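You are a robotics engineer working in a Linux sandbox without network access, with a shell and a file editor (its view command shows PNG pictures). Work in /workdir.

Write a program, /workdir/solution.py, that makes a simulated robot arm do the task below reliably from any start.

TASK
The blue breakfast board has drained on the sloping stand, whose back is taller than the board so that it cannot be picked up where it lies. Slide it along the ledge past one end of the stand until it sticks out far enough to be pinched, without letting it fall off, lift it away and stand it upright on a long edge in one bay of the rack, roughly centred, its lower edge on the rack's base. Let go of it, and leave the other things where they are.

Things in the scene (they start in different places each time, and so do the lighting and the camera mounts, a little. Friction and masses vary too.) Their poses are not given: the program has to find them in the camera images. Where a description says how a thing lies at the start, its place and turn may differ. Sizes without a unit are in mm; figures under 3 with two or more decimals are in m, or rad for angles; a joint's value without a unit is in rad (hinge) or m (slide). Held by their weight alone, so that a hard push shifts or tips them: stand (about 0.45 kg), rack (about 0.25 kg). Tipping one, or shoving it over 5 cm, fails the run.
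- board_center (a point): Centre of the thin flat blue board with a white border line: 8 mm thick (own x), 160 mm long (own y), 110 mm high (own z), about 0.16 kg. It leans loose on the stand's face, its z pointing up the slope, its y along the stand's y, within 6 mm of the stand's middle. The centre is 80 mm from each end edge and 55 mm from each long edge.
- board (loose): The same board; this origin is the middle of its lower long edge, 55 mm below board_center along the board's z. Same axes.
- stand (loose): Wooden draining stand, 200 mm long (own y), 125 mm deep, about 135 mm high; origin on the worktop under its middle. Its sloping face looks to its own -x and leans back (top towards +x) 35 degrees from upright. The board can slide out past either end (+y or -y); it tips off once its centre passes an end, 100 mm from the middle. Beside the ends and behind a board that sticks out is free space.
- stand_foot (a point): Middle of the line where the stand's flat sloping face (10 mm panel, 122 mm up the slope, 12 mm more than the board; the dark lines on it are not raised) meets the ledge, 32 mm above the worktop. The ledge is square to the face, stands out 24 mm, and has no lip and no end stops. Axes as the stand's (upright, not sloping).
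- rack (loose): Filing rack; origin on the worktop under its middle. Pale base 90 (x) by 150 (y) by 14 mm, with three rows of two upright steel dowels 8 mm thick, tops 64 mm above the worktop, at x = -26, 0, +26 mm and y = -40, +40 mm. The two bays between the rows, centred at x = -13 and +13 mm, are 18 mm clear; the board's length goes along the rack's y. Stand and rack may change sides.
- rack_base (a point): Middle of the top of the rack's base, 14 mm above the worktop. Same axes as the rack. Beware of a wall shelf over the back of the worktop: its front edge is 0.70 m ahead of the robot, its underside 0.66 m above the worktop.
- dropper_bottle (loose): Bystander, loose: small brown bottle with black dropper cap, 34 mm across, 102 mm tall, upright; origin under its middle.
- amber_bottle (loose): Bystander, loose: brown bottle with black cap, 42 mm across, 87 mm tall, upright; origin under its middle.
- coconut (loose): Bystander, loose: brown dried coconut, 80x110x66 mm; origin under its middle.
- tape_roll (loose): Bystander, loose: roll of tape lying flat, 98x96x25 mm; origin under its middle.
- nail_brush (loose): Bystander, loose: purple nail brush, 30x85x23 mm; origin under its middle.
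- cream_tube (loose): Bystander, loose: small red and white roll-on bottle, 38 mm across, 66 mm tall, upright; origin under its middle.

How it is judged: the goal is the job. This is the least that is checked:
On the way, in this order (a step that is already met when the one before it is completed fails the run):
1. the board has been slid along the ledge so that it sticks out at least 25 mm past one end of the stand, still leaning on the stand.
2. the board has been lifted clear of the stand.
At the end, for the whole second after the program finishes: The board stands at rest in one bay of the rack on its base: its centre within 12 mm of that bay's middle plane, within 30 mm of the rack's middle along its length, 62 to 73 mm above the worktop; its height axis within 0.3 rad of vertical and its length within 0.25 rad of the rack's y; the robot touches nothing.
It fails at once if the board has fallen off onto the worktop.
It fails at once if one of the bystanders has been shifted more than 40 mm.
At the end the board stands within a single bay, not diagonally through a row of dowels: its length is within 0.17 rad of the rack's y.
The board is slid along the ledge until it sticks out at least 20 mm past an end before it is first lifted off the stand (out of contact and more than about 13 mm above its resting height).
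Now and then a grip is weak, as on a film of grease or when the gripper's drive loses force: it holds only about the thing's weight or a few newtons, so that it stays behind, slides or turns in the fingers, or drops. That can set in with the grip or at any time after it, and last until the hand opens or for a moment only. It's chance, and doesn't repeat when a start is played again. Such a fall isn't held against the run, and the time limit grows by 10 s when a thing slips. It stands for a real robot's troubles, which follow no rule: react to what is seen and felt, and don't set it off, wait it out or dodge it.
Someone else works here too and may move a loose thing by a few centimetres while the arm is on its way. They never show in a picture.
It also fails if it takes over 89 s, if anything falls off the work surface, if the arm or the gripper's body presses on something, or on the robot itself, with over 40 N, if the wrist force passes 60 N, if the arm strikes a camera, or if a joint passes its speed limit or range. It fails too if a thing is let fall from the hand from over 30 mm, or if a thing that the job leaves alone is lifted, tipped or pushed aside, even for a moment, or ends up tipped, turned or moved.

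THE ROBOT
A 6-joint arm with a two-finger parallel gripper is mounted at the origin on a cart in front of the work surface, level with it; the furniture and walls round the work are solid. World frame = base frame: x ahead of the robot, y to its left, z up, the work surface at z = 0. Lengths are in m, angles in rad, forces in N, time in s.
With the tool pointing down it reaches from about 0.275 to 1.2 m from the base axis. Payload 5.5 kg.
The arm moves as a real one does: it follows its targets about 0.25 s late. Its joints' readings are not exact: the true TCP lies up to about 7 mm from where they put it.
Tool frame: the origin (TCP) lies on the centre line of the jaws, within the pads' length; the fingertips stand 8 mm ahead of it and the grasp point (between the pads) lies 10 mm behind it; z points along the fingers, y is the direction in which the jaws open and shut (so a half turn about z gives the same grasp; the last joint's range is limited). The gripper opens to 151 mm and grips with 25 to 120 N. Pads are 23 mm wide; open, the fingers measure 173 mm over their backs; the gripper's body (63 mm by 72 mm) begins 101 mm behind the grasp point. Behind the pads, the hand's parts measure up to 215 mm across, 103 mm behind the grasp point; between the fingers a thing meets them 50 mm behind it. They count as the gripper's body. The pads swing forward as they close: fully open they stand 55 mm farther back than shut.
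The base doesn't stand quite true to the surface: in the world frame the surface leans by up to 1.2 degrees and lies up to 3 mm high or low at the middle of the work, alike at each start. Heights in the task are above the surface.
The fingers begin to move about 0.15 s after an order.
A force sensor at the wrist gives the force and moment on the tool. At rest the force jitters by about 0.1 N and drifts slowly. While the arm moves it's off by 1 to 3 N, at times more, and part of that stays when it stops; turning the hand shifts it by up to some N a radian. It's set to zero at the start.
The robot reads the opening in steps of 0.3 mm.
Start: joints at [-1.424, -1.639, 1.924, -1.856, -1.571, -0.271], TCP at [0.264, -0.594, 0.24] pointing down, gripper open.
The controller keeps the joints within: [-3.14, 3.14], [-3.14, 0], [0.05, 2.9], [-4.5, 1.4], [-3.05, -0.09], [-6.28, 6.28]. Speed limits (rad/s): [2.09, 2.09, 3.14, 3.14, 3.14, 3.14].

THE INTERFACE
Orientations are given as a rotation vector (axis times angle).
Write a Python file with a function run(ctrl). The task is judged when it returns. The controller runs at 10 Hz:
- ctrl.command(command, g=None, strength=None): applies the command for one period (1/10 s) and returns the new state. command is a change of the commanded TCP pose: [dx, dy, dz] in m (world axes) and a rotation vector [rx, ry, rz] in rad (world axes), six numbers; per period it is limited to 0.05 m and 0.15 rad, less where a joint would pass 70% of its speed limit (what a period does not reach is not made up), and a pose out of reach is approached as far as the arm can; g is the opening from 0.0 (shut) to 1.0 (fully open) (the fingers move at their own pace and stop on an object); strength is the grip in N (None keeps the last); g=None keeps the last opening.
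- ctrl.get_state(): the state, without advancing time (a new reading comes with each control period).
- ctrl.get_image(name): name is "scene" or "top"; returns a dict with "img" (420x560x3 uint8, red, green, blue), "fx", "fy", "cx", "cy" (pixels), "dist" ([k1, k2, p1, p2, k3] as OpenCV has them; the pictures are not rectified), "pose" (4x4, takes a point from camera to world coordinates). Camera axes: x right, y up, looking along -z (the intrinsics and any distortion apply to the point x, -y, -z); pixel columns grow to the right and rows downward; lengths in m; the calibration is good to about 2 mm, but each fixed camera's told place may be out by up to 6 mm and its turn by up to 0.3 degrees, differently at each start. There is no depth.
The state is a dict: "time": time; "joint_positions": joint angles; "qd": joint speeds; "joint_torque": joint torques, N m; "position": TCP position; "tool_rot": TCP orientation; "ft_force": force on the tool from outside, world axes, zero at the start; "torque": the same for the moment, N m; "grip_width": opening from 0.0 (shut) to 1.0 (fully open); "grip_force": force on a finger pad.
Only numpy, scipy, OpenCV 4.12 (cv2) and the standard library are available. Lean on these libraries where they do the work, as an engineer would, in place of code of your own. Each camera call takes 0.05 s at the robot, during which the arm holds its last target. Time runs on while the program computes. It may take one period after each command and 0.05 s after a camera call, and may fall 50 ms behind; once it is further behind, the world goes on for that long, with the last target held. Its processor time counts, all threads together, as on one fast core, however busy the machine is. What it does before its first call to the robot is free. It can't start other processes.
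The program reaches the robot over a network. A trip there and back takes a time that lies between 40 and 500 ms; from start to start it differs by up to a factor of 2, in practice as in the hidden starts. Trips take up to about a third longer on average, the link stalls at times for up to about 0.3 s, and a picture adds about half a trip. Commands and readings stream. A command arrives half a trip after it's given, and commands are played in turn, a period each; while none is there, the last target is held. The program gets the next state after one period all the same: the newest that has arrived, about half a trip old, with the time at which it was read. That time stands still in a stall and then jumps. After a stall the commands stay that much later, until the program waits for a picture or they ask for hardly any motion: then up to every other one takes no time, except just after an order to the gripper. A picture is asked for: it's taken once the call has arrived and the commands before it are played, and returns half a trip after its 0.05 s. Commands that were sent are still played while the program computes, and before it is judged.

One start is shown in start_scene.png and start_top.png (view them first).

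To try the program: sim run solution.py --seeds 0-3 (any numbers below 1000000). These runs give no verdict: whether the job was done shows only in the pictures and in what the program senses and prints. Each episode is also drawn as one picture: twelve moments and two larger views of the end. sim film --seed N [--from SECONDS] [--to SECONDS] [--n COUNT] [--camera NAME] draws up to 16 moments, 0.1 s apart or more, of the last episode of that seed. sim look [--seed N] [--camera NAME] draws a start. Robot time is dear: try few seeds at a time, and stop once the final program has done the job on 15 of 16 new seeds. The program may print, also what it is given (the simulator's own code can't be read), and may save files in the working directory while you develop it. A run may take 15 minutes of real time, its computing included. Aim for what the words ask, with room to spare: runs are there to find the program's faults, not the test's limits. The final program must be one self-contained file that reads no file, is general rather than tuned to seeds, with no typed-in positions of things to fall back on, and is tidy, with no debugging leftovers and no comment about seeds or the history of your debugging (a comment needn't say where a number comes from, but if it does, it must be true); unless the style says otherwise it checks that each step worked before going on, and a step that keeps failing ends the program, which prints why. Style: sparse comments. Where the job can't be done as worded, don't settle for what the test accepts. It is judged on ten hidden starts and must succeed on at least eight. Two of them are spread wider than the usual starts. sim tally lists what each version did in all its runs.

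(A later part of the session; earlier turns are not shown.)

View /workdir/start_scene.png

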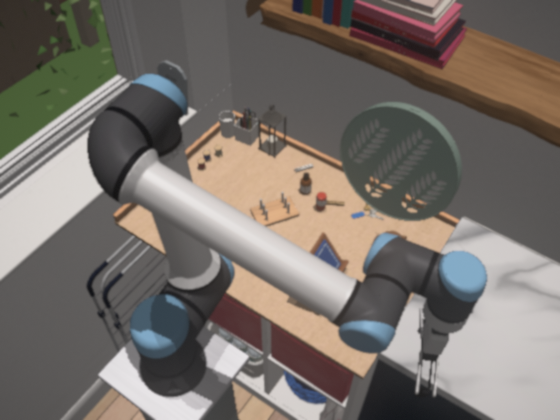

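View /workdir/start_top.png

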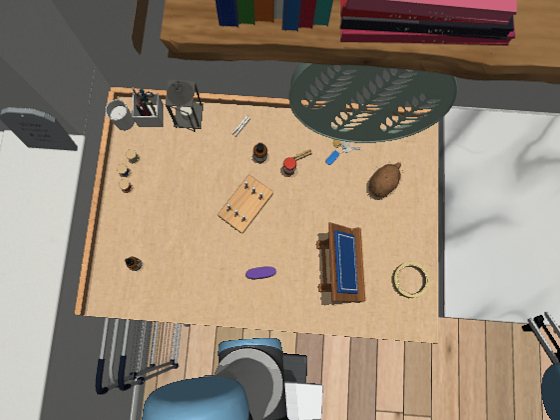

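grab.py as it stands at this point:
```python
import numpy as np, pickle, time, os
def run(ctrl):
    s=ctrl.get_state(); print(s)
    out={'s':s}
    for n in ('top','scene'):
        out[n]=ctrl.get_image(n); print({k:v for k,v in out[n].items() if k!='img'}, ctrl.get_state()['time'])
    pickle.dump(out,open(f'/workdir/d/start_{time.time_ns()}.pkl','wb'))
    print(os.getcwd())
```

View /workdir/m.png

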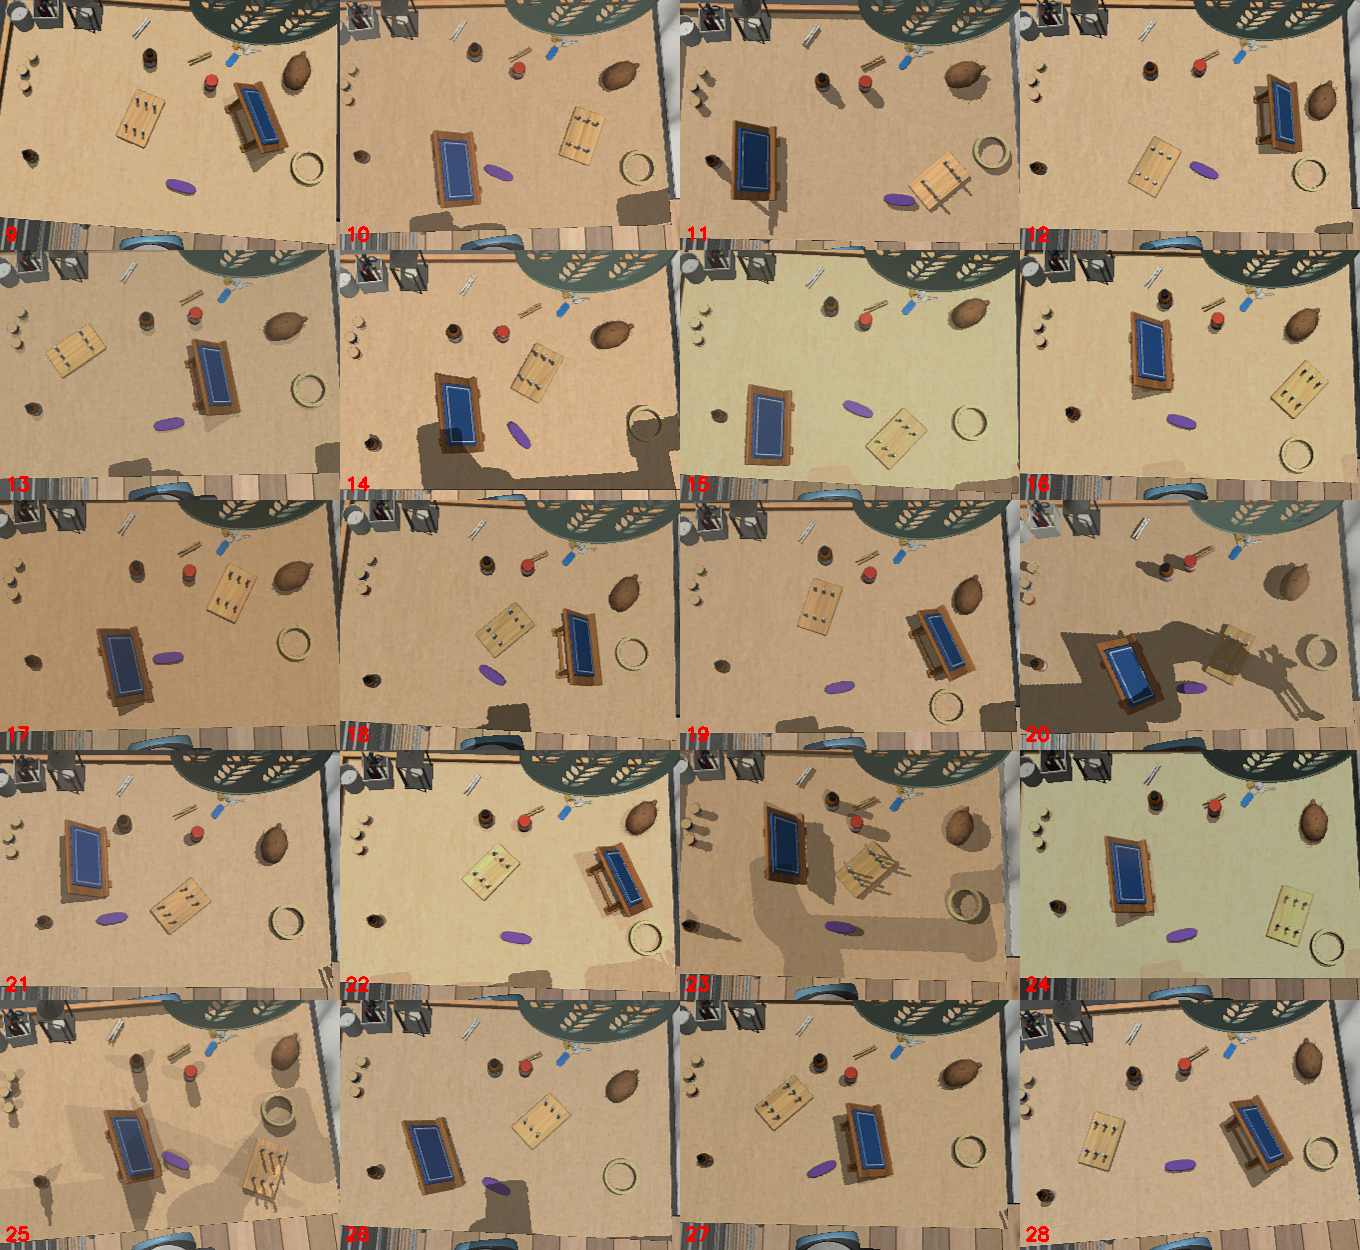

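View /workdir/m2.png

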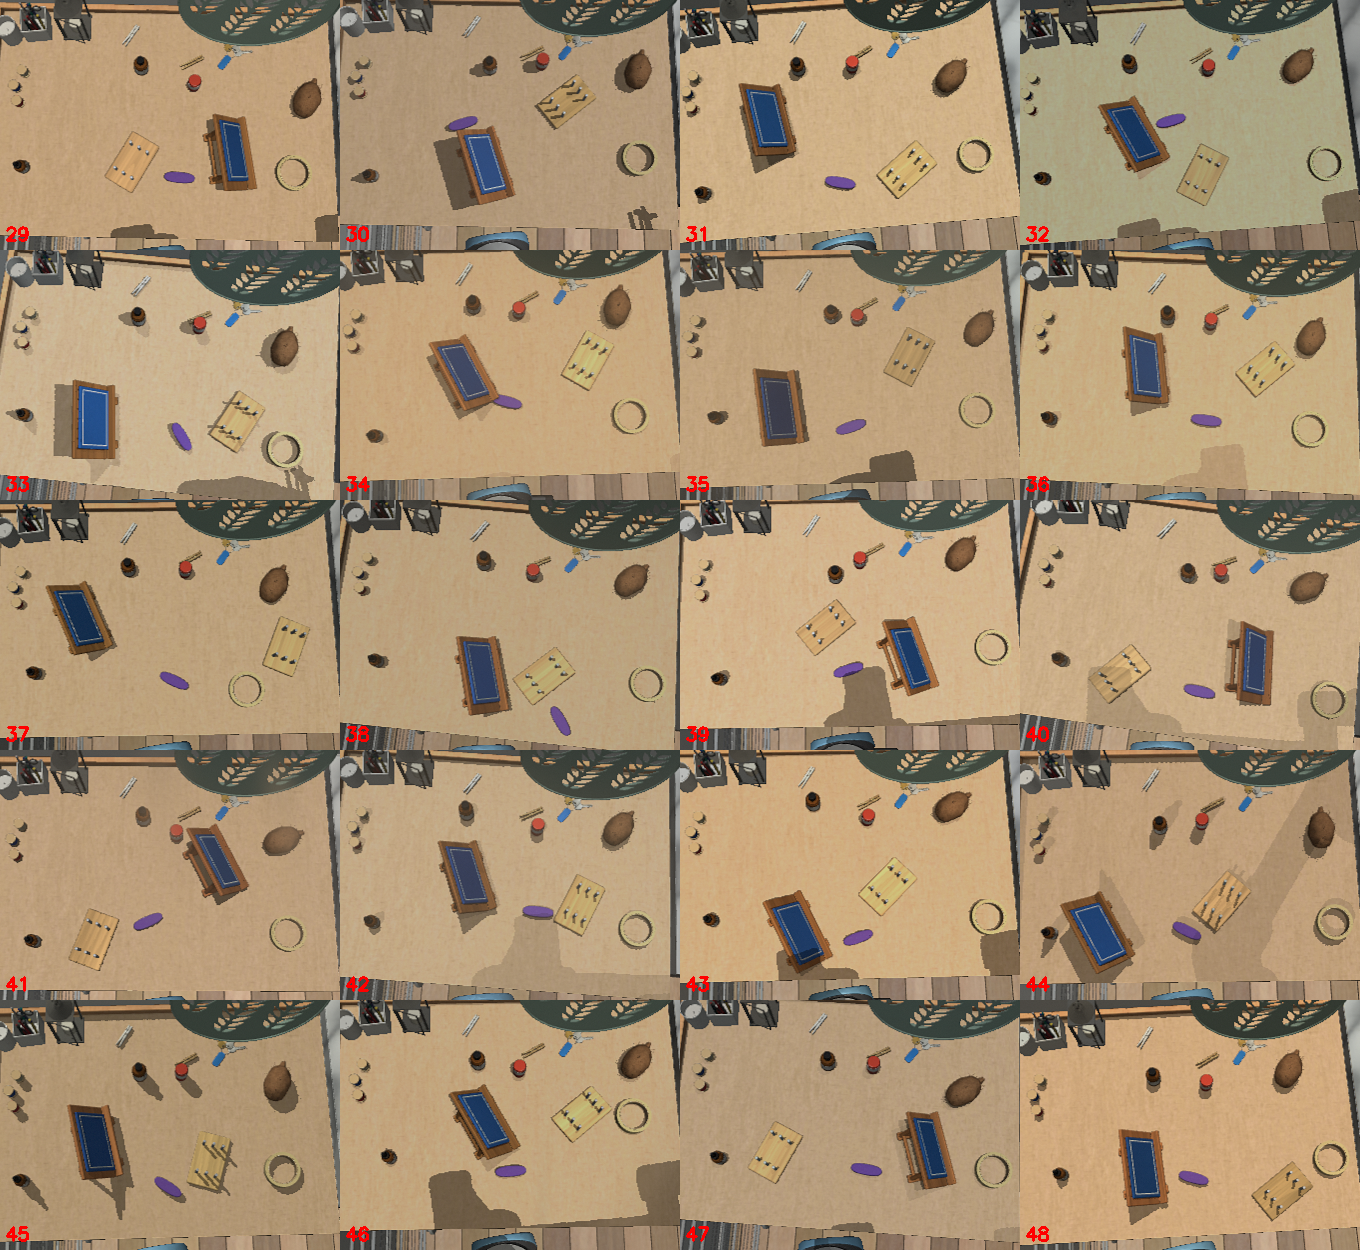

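```bash
cd /workdir; cat > grab.py <<'E'
import numpy as np, pickle
def run(ctrl):
    out={n:ctrl.get_image(n) for n in ('top','scene')}
    pickle.dump(out,open('/workdir/d/last.pkl','wb'))
E
i=1; for f in d/start_*; do mv $f d/s$i.pkl; i=$((i+1)); done
for s in 6 8 11 14 16 17 20 22 23 25 35 38 41 44; do sim run grab.py --seeds $s | head -1; mv d/last.pkl d/s$s.pkl; done
python3 -c "
import cv2,numpy as np,pickle
S=[1,2,6,8,11,14,16,17,20,22,23,25,35,38,41,44]
im=[cv2.resize(pickle.load(open(f'd/s{s}.pkl','rb'))['scene']['img'][120:340,170:420,::-1],None,fx=1.5,fy=1.5) for s in S]
cv2.imwrite('m.png',np.vstack([np.hstack(im[i:i+4]) for i in range(0,16,4)]))"
```

View /workdir/m.png

```text
seed 6: ran (1.97 s)
seed 8: ran (2.12 s)
seed 11: ran (2.15 s)
seed 14: ran (1.89 s)
seed 16: ran (1.89 s)
seed 17: ran (2.0 s)
seed 20: ran (1.96 s)
seed 22: ran (1.9 s)
seed 23: ran (2.15 s)
seed 25: ran (1.87 s)
seed 35: ran (1.94 s)
seed 38: ran (2.18 s)
seed 41: ran (1.83 s)
seed 44: ran (1.94 s)
```

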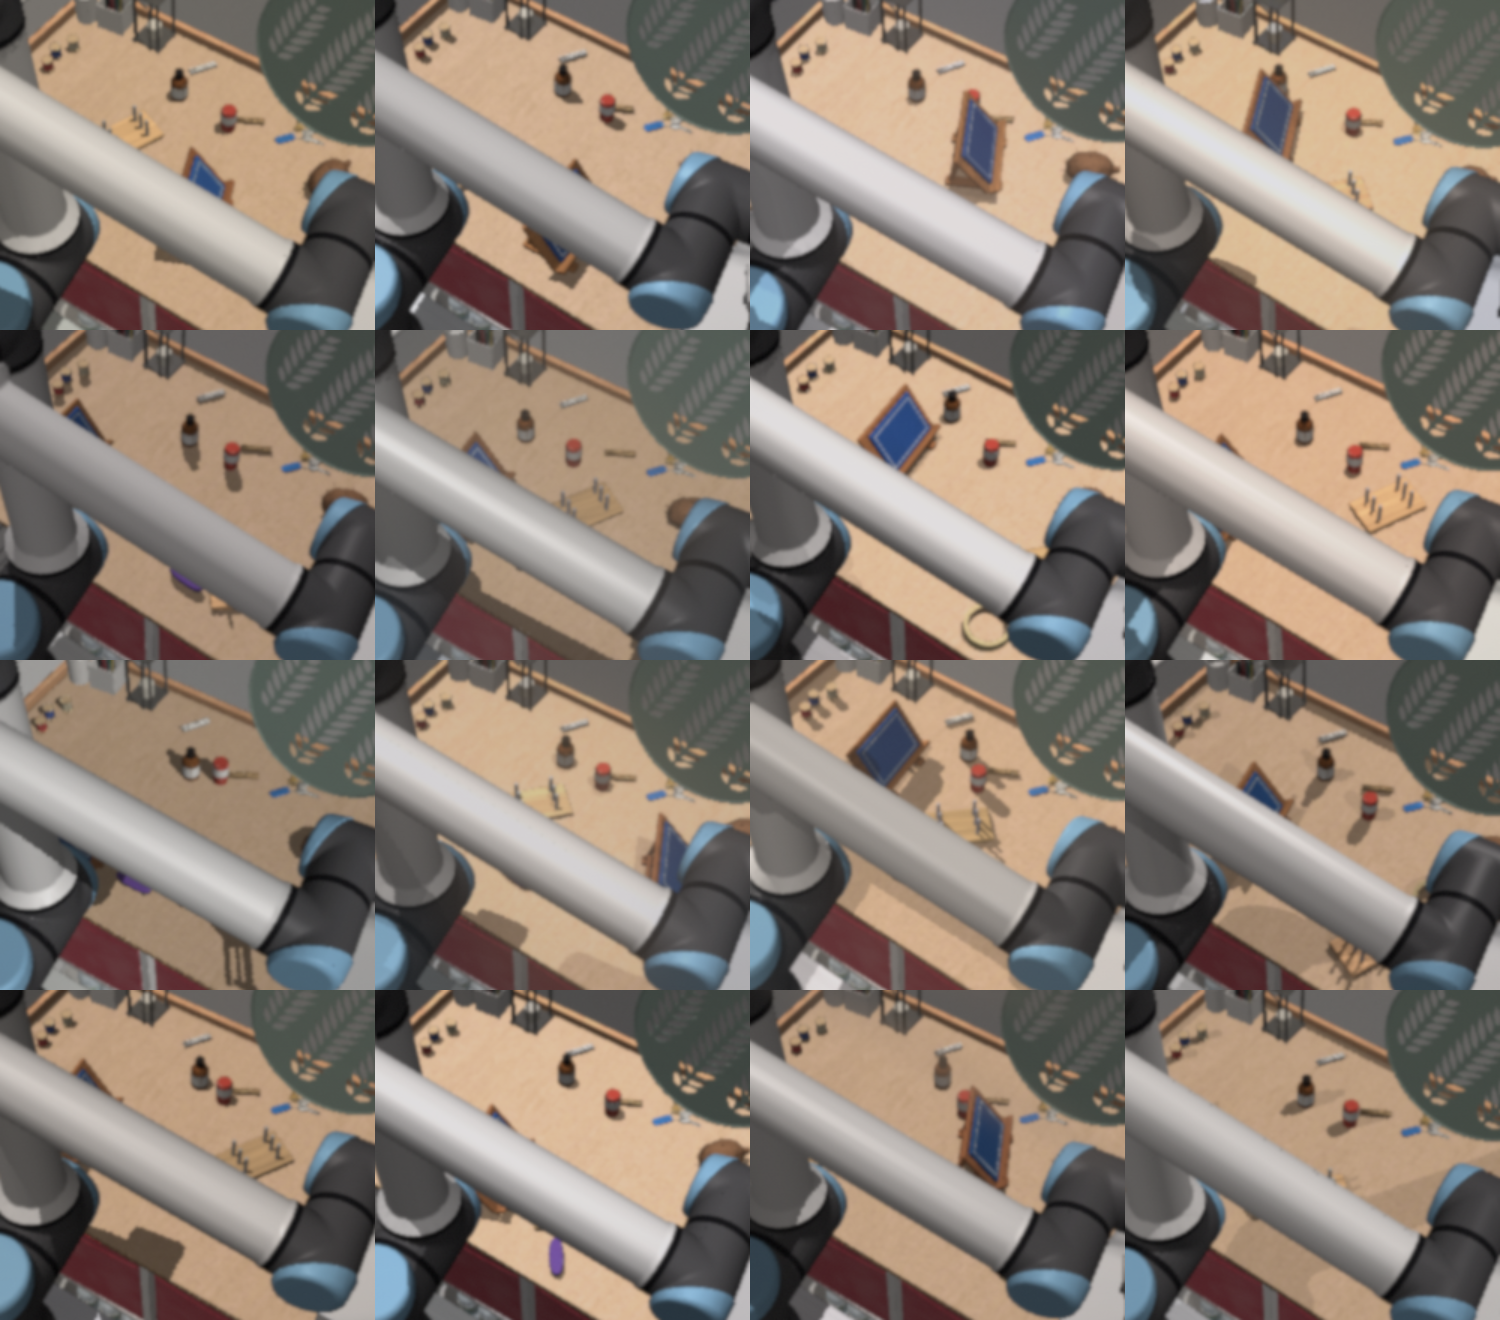

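```bash
cd /workdir; cat > v0.py <<'E'
import cv2, numpy as np, pickle
from scipy.spatial.transform import Rotation as Rot
from scipy.ndimage import map_coordinates, gaussian_filter1d
from scipy.optimize import least_squares, minimize
np.set_printoptions(precision=4,suppress=True,linewidth=160)
class View:
    def __init__(s,d):
        s.img=d['img'].astype(np.float32); s.f=np.array([d['fx'],d['fy']]); s.c=np.array([d['cx'],d['cy']]); s.dist=np.array(d['dist'],float)
        s.R=d['pose'][:3,:3]*[1,-1,-1]; s.eye=d['pose'][:3,3]
    def project(s,P):
        c=(np.asarray(P)-s.eye)@s.R; xy=c[...,:2]/c[...,2:]; r=(xy**2).sum(-1,keepdims=True)
        return xy*(1+s.dist[0]*r)*s.f+s.c
    def on_plane(s,px,z):
        K=np.array([[s.f[0],0,s.c[0]],[0,s.f[1],s.c[1]],[0,0,1]])
        xy=cv2.undistortPoints(np.array(px,float).reshape(-1,1,2),K,s.dist)[:,0]
        d=np.c_[xy,np.ones(len(xy))]@s.R.T
        return s.eye+d*((z-s.eye[2])/d[:,2:])
S=[1,2,6,8,11,14,16,17,20,22,23,25,35,38,41,44]
def load(s,n='top'): return View(pickle.load(open(f'd/s{s}.pkl','rb'))[n])
if __name__=='__main__':
    o=[];o2=[]
    for s in S:
        v=load(s); I=v.img[110:330,120:420]
        R,G,B=I[...,0],I[...,1],I[...,2]
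        k=cv2.medianBlur((255*np.clip(B/(R+1),0,1)).astype(np.uint8),11)/255
        f=(B-k*R)/cv2.medianBlur(R.astype(np.uint8),11)
        o.append(np.clip(f*500+50,0,255).astype(np.uint8)); o2.append(np.clip((B-R)/(B+R)*300+128,0,255).astype(np.uint8))
    cv2.imwrite('m.png',cv2.resize(np.vstack([np.hstack(o[i:i+4]) for i in range(0,16,4)]),None,fx=1.3,fy=1.3))
    cv2.imwrite('m2.png',np.vstack([np.hstack(o2[i:i+4]) for i in range(0,16,4)]))
E
python3 v0.py
```

View /workdir/m.png

View /workdir/m2.png

```text
/workdir/v0.py:27: RuntimeWarning: invalid value encountered in divide
  o.append(np.clip(f*500+50,0,255).astype(np.uint8)); o2.append(np.clip((B-R)/(B+R)*300+128,0,255).astype(np.uint8))
/workdir/v0.py:27: RuntimeWarning: invalid value encountered in cast
  o.append(np.clip(f*500+50,0,255).astype(np.uint8)); o2.append(np.clip((B-R)/(B+R)*300+128,0,255).astype(np.uint8))
```

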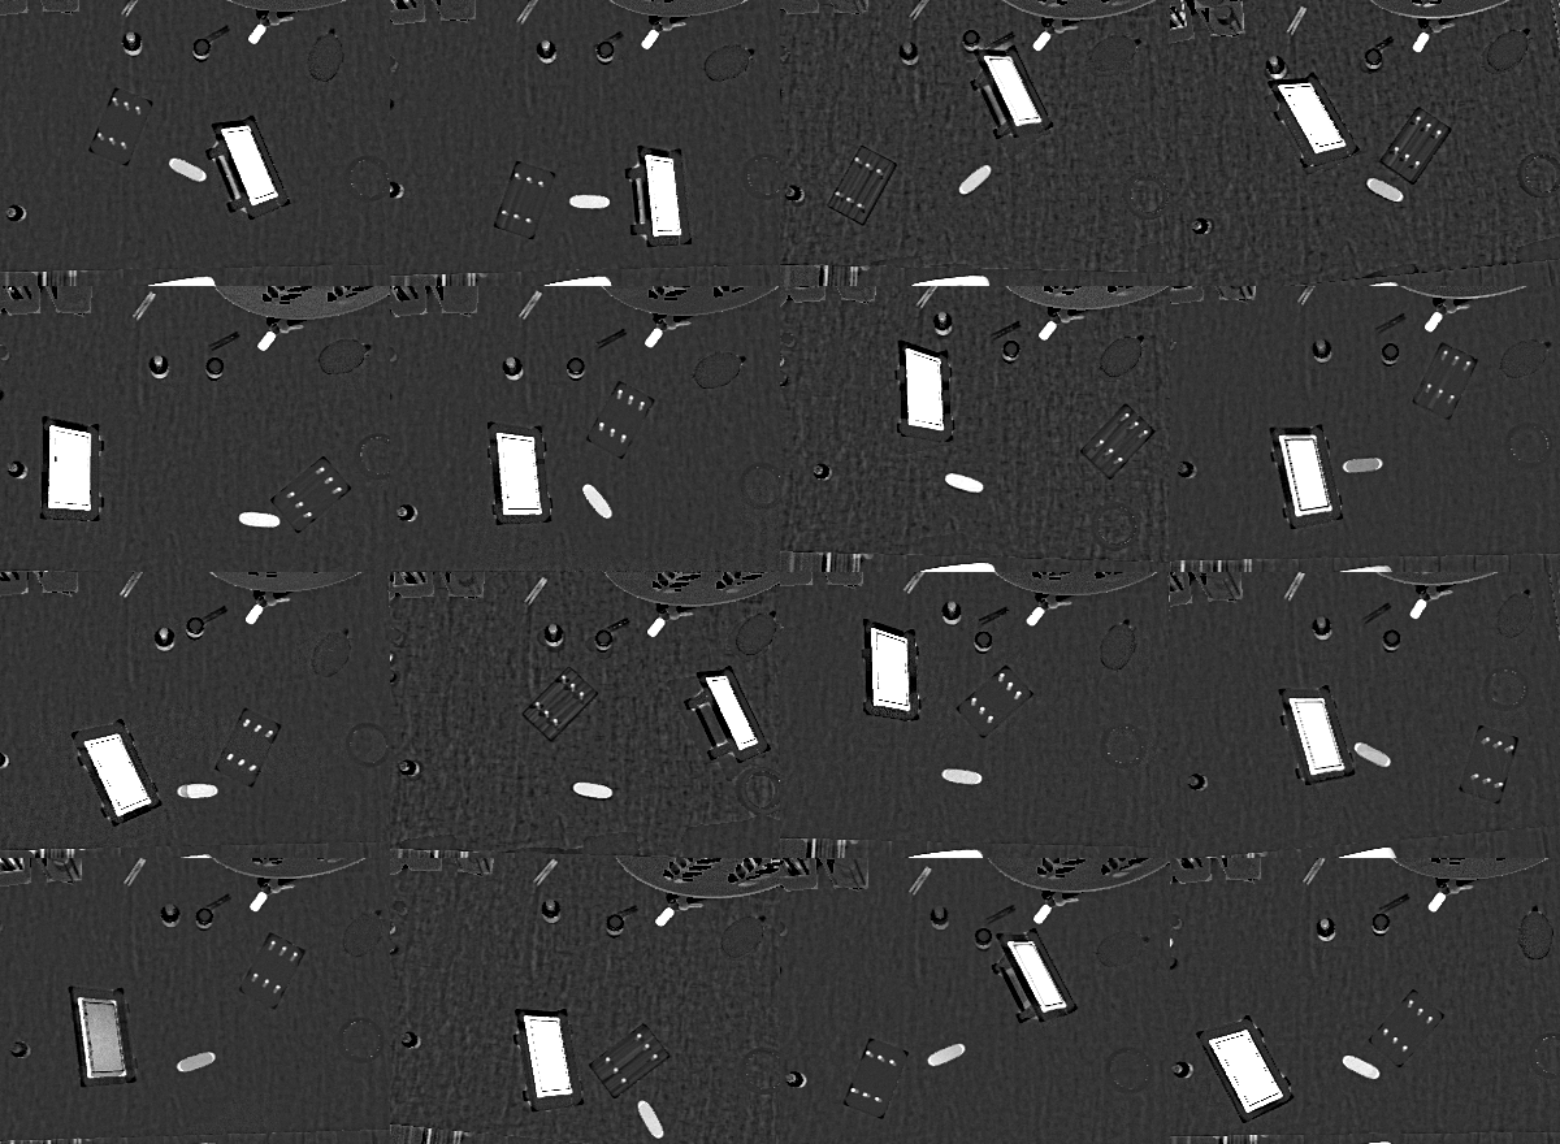

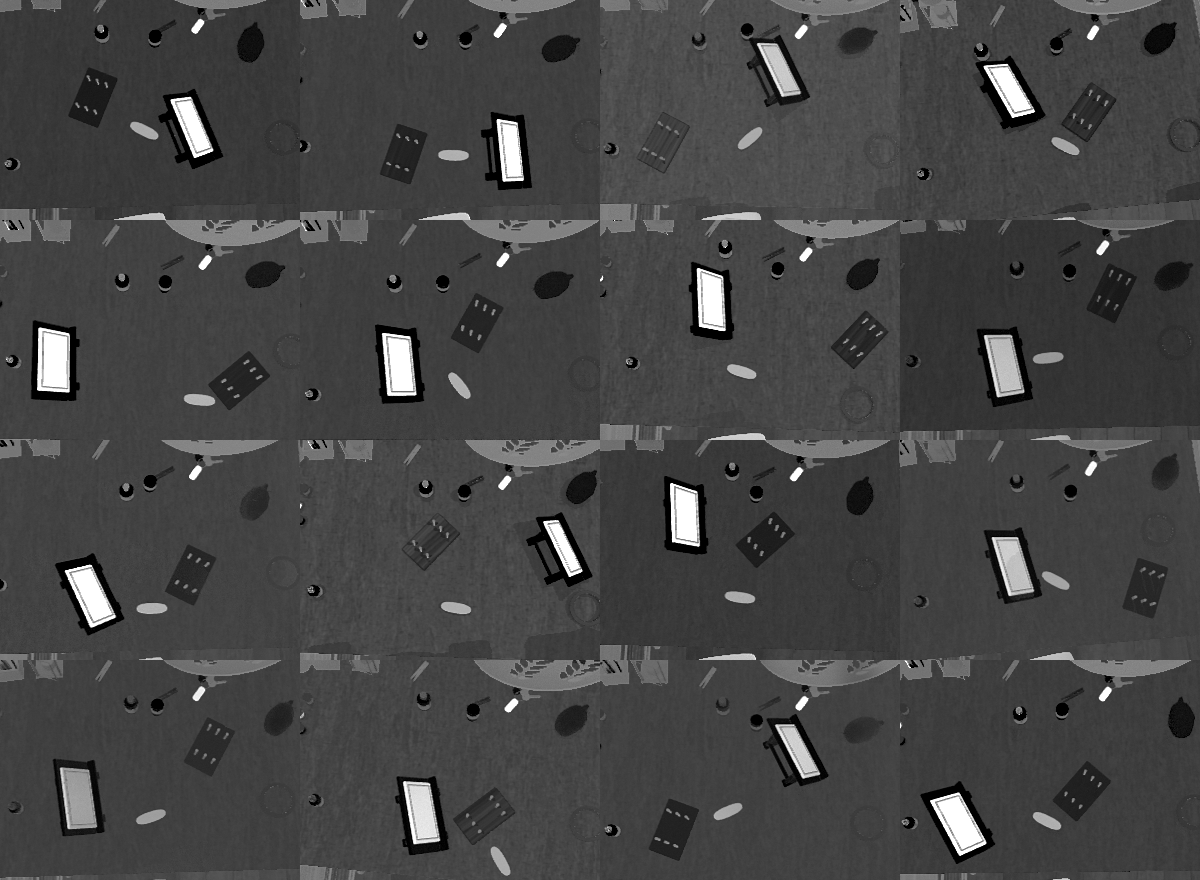

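```bash
cd /workdir; cat > p1.py <<'E'
"""Slide the board off the draining stand, pinch it and stand it in the rack."""
import itertools

import cv2
import numpy as np
from scipy.ndimage import gaussian_filter1d, map_coordinates
from scipy.optimize import least_squares, minimize
from scipy.spatial.transform import Rotation

X, Y, Z = np.eye(3)

# Things. The board and the stand's face share axes: x into the face, y along, z up the slope.
LEAN = np.radians(35)
HALF = np.array([0.004, 0.080, 0.055])
BORDER = 0.009
FOOT_HEIGHT = 0.032
STAND_END = 0.100
STAND_BOXES = [((0.0, -0.1, -0.008), (0.010, 0.1, 0.122)), ((-0.024, -0.1, -0.008), (0.0, 0.1, 0.0))]
SEAT = np.array([-HALF[0], 0.0, HALF[2]])
DOWELS = np.array([(x, y, 0.0) for x in (-0.026, 0.0, 0.026) for y in (-0.04, 0.04)])
DOWEL_TOP, RACK_BASE, BAY = 0.064, 0.014, 0.013

# Arm (UR10e) and gripper.
DH_D = (0.181, 0.0, 0.0, 0.174, 0.120, 0.1166 + 0.2745)
DH_A = (0.0, -0.613, -0.571, 0.0, 0.0, 0.0)
DH_ALPHA = (np.pi / 2, 0.0, 0.0, np.pi / 2, -np.pi / 2, 0.0)
Q_MIN = np.array([-3.14, -3.14, 0.05, -4.5, -3.05, -6.28])
Q_MAX = np.array([3.14, 0.0, 2.9, 1.4, -0.09, 6.28])
Q_SPEED = np.array([2.09, 2.09, 3.14, 3.14, 3.14, 3.14])
STROKE = 0.151


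class Failure(Exception):
    pass


def turn(vector):
    return Rotation.from_rotvec(vector).as_matrix()


def pose(rotation=np.eye(3), position=(0, 0, 0)):
    T = np.eye(4)
    T[:3, :3], T[:3, 3] = rotation, position
    return T


def apply(T, points):
    return np.asarray(points) @ T[:3, :3].T + T[:3, 3]


def shifted(T, offset):
    return pose(T[:3, :3], T[:3, 3] + offset)


def rotvec(R):
    return Rotation.from_matrix(R).as_rotvec()


def inv(T):
    return np.linalg.inv(T)


# ---------------------------------------------------------------- arm model

def link(i, angle):
    c, s, ca, sa = np.cos(angle), np.sin(angle), np.cos(DH_ALPHA[i]), np.sin(DH_ALPHA[i])
    return np.array([[c, -s * ca, s * sa, DH_A[i] * c], [s, c * ca, -c * sa, DH_A[i] * s],
                     [0, sa, ca, DH_D[i]], [0, 0, 0, 1]])


BASE = pose(turn(np.pi * Z))
TOOL = pose(turn(-np.pi / 2 * Z))


def frames(q):
    return list(itertools.accumulate((link(i, a) for i, a in enumerate(q)), np.matmul, initial=BASE))


def forward(q):
    return frames(q)[-1] @ TOOL


def inverse(T, near):
    """Elbow-up joint angles for a tool pose, or None if there are none within the limits."""
    T = BASE @ T @ TOOL.T
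    wrist = T[:3, 3] - DH_D[5] * T[:3, 2]
    radius = np.hypot(*wrist[:2])
    if radius <= DH_D[3]:
        return None
    q1 = np.arctan2(wrist[1], wrist[0]) + np.pi - np.arcsin(DH_D[3] / radius)
    across = np.array([np.sin(q1), -np.cos(q1), 0]) @ T[:3, :3]
    q5 = -np.arccos(np.clip(across[2], -1, 1))
    q6 = np.arctan2(across[1], -across[0])
    planar = inv(link(0, q1)) @ T @ inv(link(4, q5) @ link(5, q6))
    x, y = planar[:2, 3]
    cos3 = (x * x + y * y - DH_A[1] ** 2 - DH_A[2] ** 2) / (2 * DH_A[1] * DH_A[2])
    if abs(cos3) > 1:
        return None
    q3 = np.arccos(cos3)
    q2 = np.arctan2(-y, -x) - np.arctan2(-DH_A[2] * np.sin(q3), -DH_A[1] - DH_A[2] * cos3)
    q4 = np.arctan2(planar[1, 0], planar[0, 0]) - q2 - q3
    q = np.array([q1, q2, q3, q4, q5, q6])
    middle = np.append((Q_MIN + Q_MAX)[:5] / 2, near[5])
    q = middle + (q - middle + np.pi) % (2 * np.pi) - np.pi
    return q if np.all((q > Q_MIN + 0.05) & (q < Q_MAX - 0.05)) else None


# ---------------------------------------------------------------- vision

def worktop(x, y, yaw=0.0):
    return pose(turn(yaw * Z), (x, y, 0.0))


def face_pose(x, y, yaw):
    return worktop(x, y, yaw) @ pose(turn(LEAN * Y), FOOT_HEIGHT * Z)


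class View:
    def __init__(self, shot):
        self.K = np.array([[shot["fx"], 0, shot["cx"]], [0, shot["fy"], shot["cy"]], [0, 0, 1]])
        self.dist = np.array(shot["dist"], float)
        self.R = np.asarray(shot["pose"])[:3, :3] * [1, -1, -1]
        self.eye = np.asarray(shot["pose"])[:3, 3]
        self.red, self.green, self.blue = cv2.split(shot["img"].astype(np.float32))
        # Shadows leave the tint alone: positive on the board, zero on steel, negative on wood.
        self.tint = (self.blue - self.red) / (self.blue + self.red + 4)
        ratio = self.blue / (self.red + 1)
        wood = ratio[(self.tint < -0.1) & (self.red > 120)]
        self.ratio = float(np.median(wood))
        self.table_tint = (self.ratio - 1) / (self.ratio + 1)
        self.excess = self.blue - self.ratio * self.red

    def project(self, points):
        c = (np.asarray(points) - self.eye) @ self.R
        xy = c[..., :2] / c[..., 2:]
        r2 = (xy ** 2).sum(-1, keepdims=True)
        k1, k2, _, _, k3 = self.dist
        return xy * (1 + r2 * (k1 + r2 * (k2 + r2 * k3))) * np.diag(self.K)[:2] + self.K[:2, 2]

    def on_plane(self, pixels, height):
        xy = cv2.undistortPoints(np.array(pixels, float).reshape(-1, 1, 2), self.K, self.dist)[:, 0]
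        rays = np.c_[xy, np.ones(len(xy))] @ self.R.T
        return self.eye + rays * (height - self.eye[2]) / rays[:, 2:]

    def hidden(self, points):
        return np.zeros(len(points), bool)


def sample(image, pixels):
    return map_coordinates(image, [pixels[..., 1], pixels[..., 0]], order=1, mode="nearest")


def outline(low, high, eye):
    """Points and tangents on the silhouette of a box, and the box's middle."""
    bounds = np.array([low, high])
    facing = np.array([eye < bounds[0], eye > bounds[1]])
    points, tangents = [], []
    for axis, i, j in itertools.product(range(3), (0, 1), (0, 1)):
        a, b = (axis + 1) % 3, (axis + 2) % 3
        if facing[i, a] != facing[j, b]:
            for along in np.arange(low[axis] + 0.006, high[axis] - 0.005, 0.004):
                point = np.empty(3)
                point[[axis, a, b]] = along, bounds[i, a], bounds[j, b]
                points.append(point)
                tangents.append(np.eye(3)[axis])
    return np.array(points), np.array(tangents), bounds.mean(0)


def profiles(view, T, points, tangents, middle, reach):
    """Pixel positions on short lines that cross a contour outwards."""
    pixels = view.project(apply(T, points))
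    along = view.project(apply(T, points + 0.001 * tangents)) - pixels
    normals = along[:, ::-1] * [1, -1] / np.linalg.norm(along, axis=1, keepdims=True)
    normals *= np.sign(((pixels - view.project(apply(T, middle))) * normals).sum(1))[:, None]
    steps = np.arange(-reach - 2, reach + 2.01, 0.25)
    return pixels, normals, steps, pixels[:, None] + steps[:, None] * normals[:, None]


def peaks(response, steps):
    best = response[:, 8:-8].argmax(1) + 8
    rows = np.arange(len(best))
    left, top, right = (response[rows, best + k] for k in (-1, 0, 1))
    real = (top >= left) & (top >= right) & (top > 0)
    return best, steps[best] + 0.125 * (right - left) / np.maximum(2 * top - left - right, 1e-9), real


def contour_matches(view, T, boxes, sign, reach):
    """Finds the outline of blue (sign 1) or dark wooden (sign -1) boxes near pose T."""
    matches = []
    for low, high in boxes:
        points, tangents, middle = outline(low, high, apply(inv(T), view.eye))
        pixels, normals, steps, lines = profiles(view, T, points, tangents, middle, reach)
        slope = -sign * gaussian_filter1d(sample(view.excess, lines), 2.5, order=1, mode="nearest")
        best, offset, good = peaks(slope, steps)
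        tint, rows = sample(view.tint, lines), np.arange(len(best))
        inside, outside = tint[rows, best - 6], tint[rows, best + 8]
        if sign > 0:
            good &= (inside > 0.04) & (outside < 0.5 * view.table_tint)
        else:
            good &= (inside < view.table_tint - 0.07) & (abs(outside - view.table_tint) < 0.07)
        shown = ~view.hidden(apply(T, points))
        good &= shown
        matches.append((view, points[good], normals[good], (pixels + offset[:, None] * normals)[good],
                        tangents[good], shown.sum()))
    return matches


def board_matches(view, T, reach):
    return contour_matches(view, T, [(-HALF, HALF)], 1, reach)


def fit(find, make_pose, spread, reaches=(6, 3, 2)):
    """Fits pose parameters (zero at the guess) to contour matches.

    Returns the parameters, their standard errors and the share of the visible contour that fits.
    """
    def misses(x):
        T = make_pose(x)
        return np.concatenate([((v.project(apply(T, p)) - seen) * n).sum(1) for v, p, n, seen, *_ in matches])

    spread = np.array(spread)
    x = np.zeros(len(spread))
    for reach in reaches:
        matches = find(x, reach)
        if sum(len(m[1]) for m in matches) < 10:
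            return x, spread, 0.0
        result = least_squares(lambda u: np.append(misses(u * spread), 0.5 * u), x / spread,
                               loss="soft_l1" if reach > 2 else "cauchy", f_scale=0.15 * reach + 0.2, max_nfev=12)
        x = result.x * spread
    error = np.sqrt(np.diag(np.linalg.inv(result.jac.T @ result.jac + 0.25 * np.eye(len(x))))) * spread
    return x, error, (abs(misses(x)) < 0.8).sum() / sum(m[5] for m in matches)
E
cat > t1.py <<'E'
from p1 import *
import pickle,time
np.set_printoptions(precision=4,suppress=True,linewidth=160)
q=np.array([-1.42399703, -1.63869224,  1.92420303, -1.85631126, -1.5707952 ,-0.27099179])
print(forward(q),inverse(forward(q),q))
S=[1,2,6,8,11,14,16,17,20,22,23,25,35,38,41,44]
def load(s,n='top'): return View(pickle.load(open(f'd/s{s}.pkl','rb'))[n])
def rough(v):
    m=((v.tint>0.04)&(v.green>0.9*v.red)).astype(np.uint8)
    m=cv2.morphologyEx(m,cv2.MORPH_CLOSE,np.ones((3,3),np.uint8))
    out=[]
    for c in cv2.findContours(m,cv2.RETR_EXTERNAL,cv2.CHAIN_APPROX_NONE)[0]:
        if 400<cv2.contourArea(c)<4000:
            P=v.on_plane(c[:,0],0.08)[:,:2]
            (cx,cy),(w,h),a=cv2.minAreaRect(P.astype(np.float32))
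            a=np.radians(a)+(np.pi/2 if w>h else 0)
            for yaw in (a,a+np.pi):
                g=np.array([cx,cy,0])-(face_pose(0,0,yaw)@pose(position=SEAT))[:3,3]
                g[2]=yaw
                mk=lambda x: face_pose(*(g+x))@pose(position=SEAT)
                x,e,sh=fit(lambda x,r: board_matches(v,mk(x),r),mk,(0.02,0.02,0.2))
                out.append((sh,g+x,e))
    return sorted(out,key=lambda o:-o[0])
ims=[]
for s in S:
    v=load(s);t=time.time();o=rough(v);print(s,round(v.table_tint,2),round(time.time()-t,2),[(round(a,2),b) for a,b,c in o[:3]],o[0][2])
    g=o[0][1];T=face_pose(*g)@pose(position=SEAT)
    mk=lambda x: face_pose(*g)@pose(position=x)
    print('   stand',fit(lambda x,r: contour_matches(v,mk(x),STAND_BOXES,-1,r),mk,(0.01,0.01,0.01)))
    mk=lambda x: T@pose(turn(x[3:]),x[:3])
    print('   6dof',fit(lambda x,r: board_matches(v,mk(x),r),mk,(0.02,)*3+(.2,)*3)[0])
    yy,zz=np.meshgrid(np.arange(-110,110.1,.5),np.arange(80,-80.1,-.5))
    px=v.project(apply(T,np.stack([-4+0*yy,yy,zz],-1)/1000)).astype(np.float32)
    ims.append(cv2.remap(cv2.merge([v.blue,v.green,v.red]),px[...,0],px[...,1],cv2.INTER_CUBIC))
    I=ims[-1][...,2]
    a=I[100:220].mean(0);b=I[:,120:320].mean(1)
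    print('   line',yy[0,70+a[70:100].argmax()],yy[0,340+a[340:370].argmax()],zz[58+b[58:90].argmax(),0],zz[230+b[230:260].argmax(),0])
cv2.imwrite('m.png',np.vstack([np.hstack(ims[i:i+4]) for i in range(0,16,4)]).clip(0,255).astype(np.uint8))
E
python3 t1.py
```

View /workdir/m.png

```text
[[ 0.4057 -0.914   0.      0.2637]
 [-0.914  -0.4057 -0.     -0.5941]
 [ 0.      0.     -1.      0.2407]
 [ 0.      0.      0.      1.    ]] [-1.424  -1.6387  1.9242 -1.8563 -1.5708 -0.271 ]
1 -0.24 0.22 [(np.float64(1.0), array([ 0.4906, -0.1384,  1.9332])), (np.float64(0.44), array([0.2464, 0.0453, 3.2827])), (np.float64(0.35), array([0.1938, 0.0383, 0.143 ]))] [0.0007 0.0005 0.0101]
   stand (array([ 0.0078,  0.0027, -0.0156]), array([0.0018, 0.0005, 0.0038]), np.float64(0.5884615384615385))
   6dof [ 0.0068 -0.001  -0.0139 -0.006  -0.0085 -0.0076]
   line -70.0 69.5 47.0 -49.5
2 -0.22 0.2 [(np.float64(1.0), array([ 0.4294, -0.1823,  1.6231])), (np.float64(0.48), array([ 1.2108, -0.2945,  3.161 ])), (np.float64(0.25), array([ 0.4329, -0.1236,  4.5541]))] [0.0006 0.0004 0.009 ]
   stand (array([ 0.0064, -0.0006, -0.013 ]), array([0.0021, 0.0005, 0.0043]), np.float64(0.5923076923076923))
   6dof [ 0.0047 -0.0008 -0.0094 -0.0102 -0.0073 -0.0094]
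   line -70.5 70.5 46.5 -44.5
6 -0.17 0.43 [(np.float64(0.99), array([ 0.663 , -0.1125,  2.0236])), (np.float64(0.44), array([ 1.2075, -0.3455,  3.1669])), (np.float64(0.41), array([0.2537, 0.0379, 3.2854]))] [0.0006 0.0005 0.008 ]
   stand (array([ 0.0078, -0.0042, -0.0183]), array([0.0021, 0.0011, 0.0049]), np.float64(0.5692307692307692))
   6dof [ 0.0088 -0.0041 -0.0198 -0.0086  0.0038 -0.0114]
   line -71.0 70.5 48.0 -49.5
8 -0.2 0.3 [(np.float64(1.0), array([0.6274, 0.0705, 2.0034])), (np.float64(0.41), array([0.2541, 0.0356, 3.2784])), (np.float64(0.33), array([1.224 , 0.1889, 4.7371]))] [0.0008 0.0006 0.0097]
   stand (array([ 0.0135, -0.0034, -0.0241]), array([0.0026, 0.0012, 0.0046]), np.float64(0.46153846153846156))
   6dof [ 0.0131 -0.006  -0.0219 -0.0054  0.0009 -0.0148]
   line -70.5 70.5 46.5 -45.5
11 -0.21 0.23 [(np.float64(1.0), array([0.4725, 0.2214, 1.6206])), (np.float64(0.31), array([0.4758, 0.2879, 4.5901])), (np.float64(0.23), array([ 0.2522, -0.0057,  3.2623]))] [0.0008 0.0004 0.0081]
   stand (array([ 0.0162, -0.0016, -0.0168]), array([0.0032, 0.0007, 0.0032]), np.float64(0.5846153846153846))
   6dof [ 0.0129 -0.0026 -0.0134 -0.0081  0.0012 -0.0123]
   line -69.5 70.0 45.5 -45.5
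14 -0.22 0.16 [(np.float64(1.0), array([0.4695, 0.1095, 1.6931])), (np.float64(0.47), array([ 1.235 , -0.49  ,  3.1347])), (np.float64(0.33), array([0.4651, 0.1683, 4.7175]))] [0.0007 0.0005 0.0098]
   stand (array([ 0.0103, -0.0047, -0.013 ]), array([0.0025, 0.0007, 0.0032]), np.float64(0.5538461538461539))
   6dof [ 0.0117 -0.0026 -0.0147 -0.0137 -0.0043 -0.0178]
   line -70.0 69.5 46.0 -45.0
16 -0.19 0.17 [(np.float64(0.99), array([0.6171, 0.0794, 1.6622])), (np.float64(0.4), array([ 1.2285, -0.5028,  3.3875])), (np.float64(0.31), array([0.6135, 0.1381, 4.8375]))] [0.0008 0.0004 0.0093]
   stand (array([ 0.0128, -0.0022, -0.0174]), array([0.0028, 0.0012, 0.0038]), np.float64(0.5423076923076923))
   6dof [ 0.0157 -0.0063 -0.0209 -0.0081  0.0052 -0.0164]
   line -70.5 70.5 46.5 -45.0
17 -0.25 0.2 [(np.float64(0.96), array([0.4458, 0.0976, 1.7883])), (np.float64(0.44), array([0.4333, 0.1574, 4.9218])), (np.float64(0.36), array([0.2453, 0.0407, 3.2543]))] [0.001  0.0006 0.0122]
   stand (array([ 0.0132, -0.0011, -0.0181]), array([0.0024, 0.0006, 0.0032]), np.float64(0.5538461538461539))
   6dof [ 0.0132 -0.002  -0.0173 -0.0057 -0.0066 -0.0117]
   line -70.0 70.0 46.5 -44.5
20 -0.21 0.25 [(np.float64(0.94), array([0.4382, 0.1121, 2.0098])), (np.float64(0.49), array([0.4133, 0.167 , 5.1464])), (np.float64(0.42), array([ 1.2028, -0.4494,  3.3653]))] [0.0007 0.0006 0.0113]
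   stand (array([ 0.0084, -0.0072, -0.012 ]), array([0.0024, 0.0005, 0.0033]), np.float64(0.55))
   6dof [ 0.009  -0.0015 -0.0118 -0.0056 -0.0128 -0.0092]
   line -70.5 69.5 47.0 -44.5
22 -0.19 0.48 [(np.float64(0.99), array([ 0.5903, -0.3326,  1.9972])), (np.float64(0.45), array([ 1.1925, -0.4293,  3.3661])), (np.float64(0.36), array([1.1887, 0.2059, 4.8143]))] [0.0005 0.0004 0.0078]
   stand (array([ 0.0025,  0.003 , -0.0078]), array([0.0015, 0.0005, 0.0049]), np.float64(0.5807692307692308))
   6dof [ 0.0023 -0.0004 -0.0075 -0.0083  0.0009 -0.0045]
   line -70.5 70.0 48.5 -49.5
23 -0.24 0.15 [(np.float64(0.99), array([0.6317, 0.1257, 1.6613])), (np.float64(0.37), array([ 1.2209, -0.5031,  3.363 ])), (np.float64(0.2), array([0.6257, 0.1839, 4.8897]))] [0.0008 0.0004 0.0089]
   stand (array([ 0.011 , -0.0033, -0.0139]), array([0.0029, 0.0012, 0.0036]), np.float64(0.5576923076923077))
   6dof [ 0.0157 -0.0064 -0.0196 -0.0092  0.0066 -0.0163]
   line -70.5 70.0 46.0 -45.5
25 -0.21 0.16 [(np.float64(0.85), array([0.5058, 0.0621, 1.7935])), (np.float64(0.63), array([0.4934, 0.1196, 4.9162])), (np.float64(0.4), array([0.2491, 0.0348, 3.2824]))] [0.0008 0.0005 0.0106]
   stand (array([ 0.0127, -0.0061, -0.0178]), array([0.0027, 0.0008, 0.0043]), np.float64(0.49230769230769234))
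   6dof [ 0.0171 -0.0039 -0.0247 -0.0068 -0.0002 -0.0131]
   line -68.5 70.5 46.5 -44.5
35 -0.21 0.08 [(np.float64(0.9), array([0.4804, 0.1578, 1.7093])), (np.float64(0.4), array([0.4723, 0.2241, 4.8424]))] [0.0007 0.0006 0.012 ]
   stand (array([ 0.0121, -0.0069, -0.014 ]), array([0.0028, 0.0007, 0.0033]), np.float64(0.5961538461538461))
   6dof [ 0.0106 -0.0022 -0.0119 -0.0081 -0.0109 -0.0152]
   line -70.0 70.0 46.0 -44.5
38 -0.2 0.2 [(np.float64(1.0), array([0.4553, 0.0419, 1.8578])), (np.float64(0.69), array([0.4392, 0.0985, 4.9926])), (np.float64(0.42), array([0.2574, 0.0452, 3.2732]))] [0.0007 0.0005 0.0099]
   stand (array([ 0.009 ,  0.0035, -0.0121]), array([0.0025, 0.0006, 0.0038]), np.float64(0.5461538461538461))
   6dof [ 0.0101 -0.002  -0.0143 -0.01   -0.0055 -0.0135]
   line -70.0 70.0 46.5 -45.0
41 -0.21 0.43 [(np.float64(0.99), array([ 0.6311, -0.155 ,  2.0349])), (np.float64(0.4), array([1.2098, 0.2118, 4.7952])), (np.float64(0.23), array([1.2219, 0.1528, 1.7912]))] [0.0007 0.0006 0.0094]
   stand (array([ 0.0072, -0.0077, -0.0176]), array([0.0018, 0.0009, 0.0045]), np.float64(0.5884615384615385))
   6dof [ 0.0081 -0.0033 -0.02   -0.0031 -0.0017 -0.0099]
   line -71.0 70.5 47.5 -49.5
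44 -0.22 0.35 [(np.float64(0.96), array([0.4298, 0.2235, 2.0953])), (np.float64(0.47), array([ 1.1999, -0.3595,  3.1671])), (np.float64(0.44), array([0.2566, 0.0382, 3.2818]))] [0.0009 0.0007 0.0106]
   stand (array([ 0.0166, -0.009 , -0.0195]), array([0.0026, 0.0007, 0.003 ]), np.float64(0.5884615384615385))
   6dof [ 0.0163 -0.0032 -0.0187 -0.0037 -0.003  -0.0138]
   line -69.5 70.0 46.0 -44.5
```

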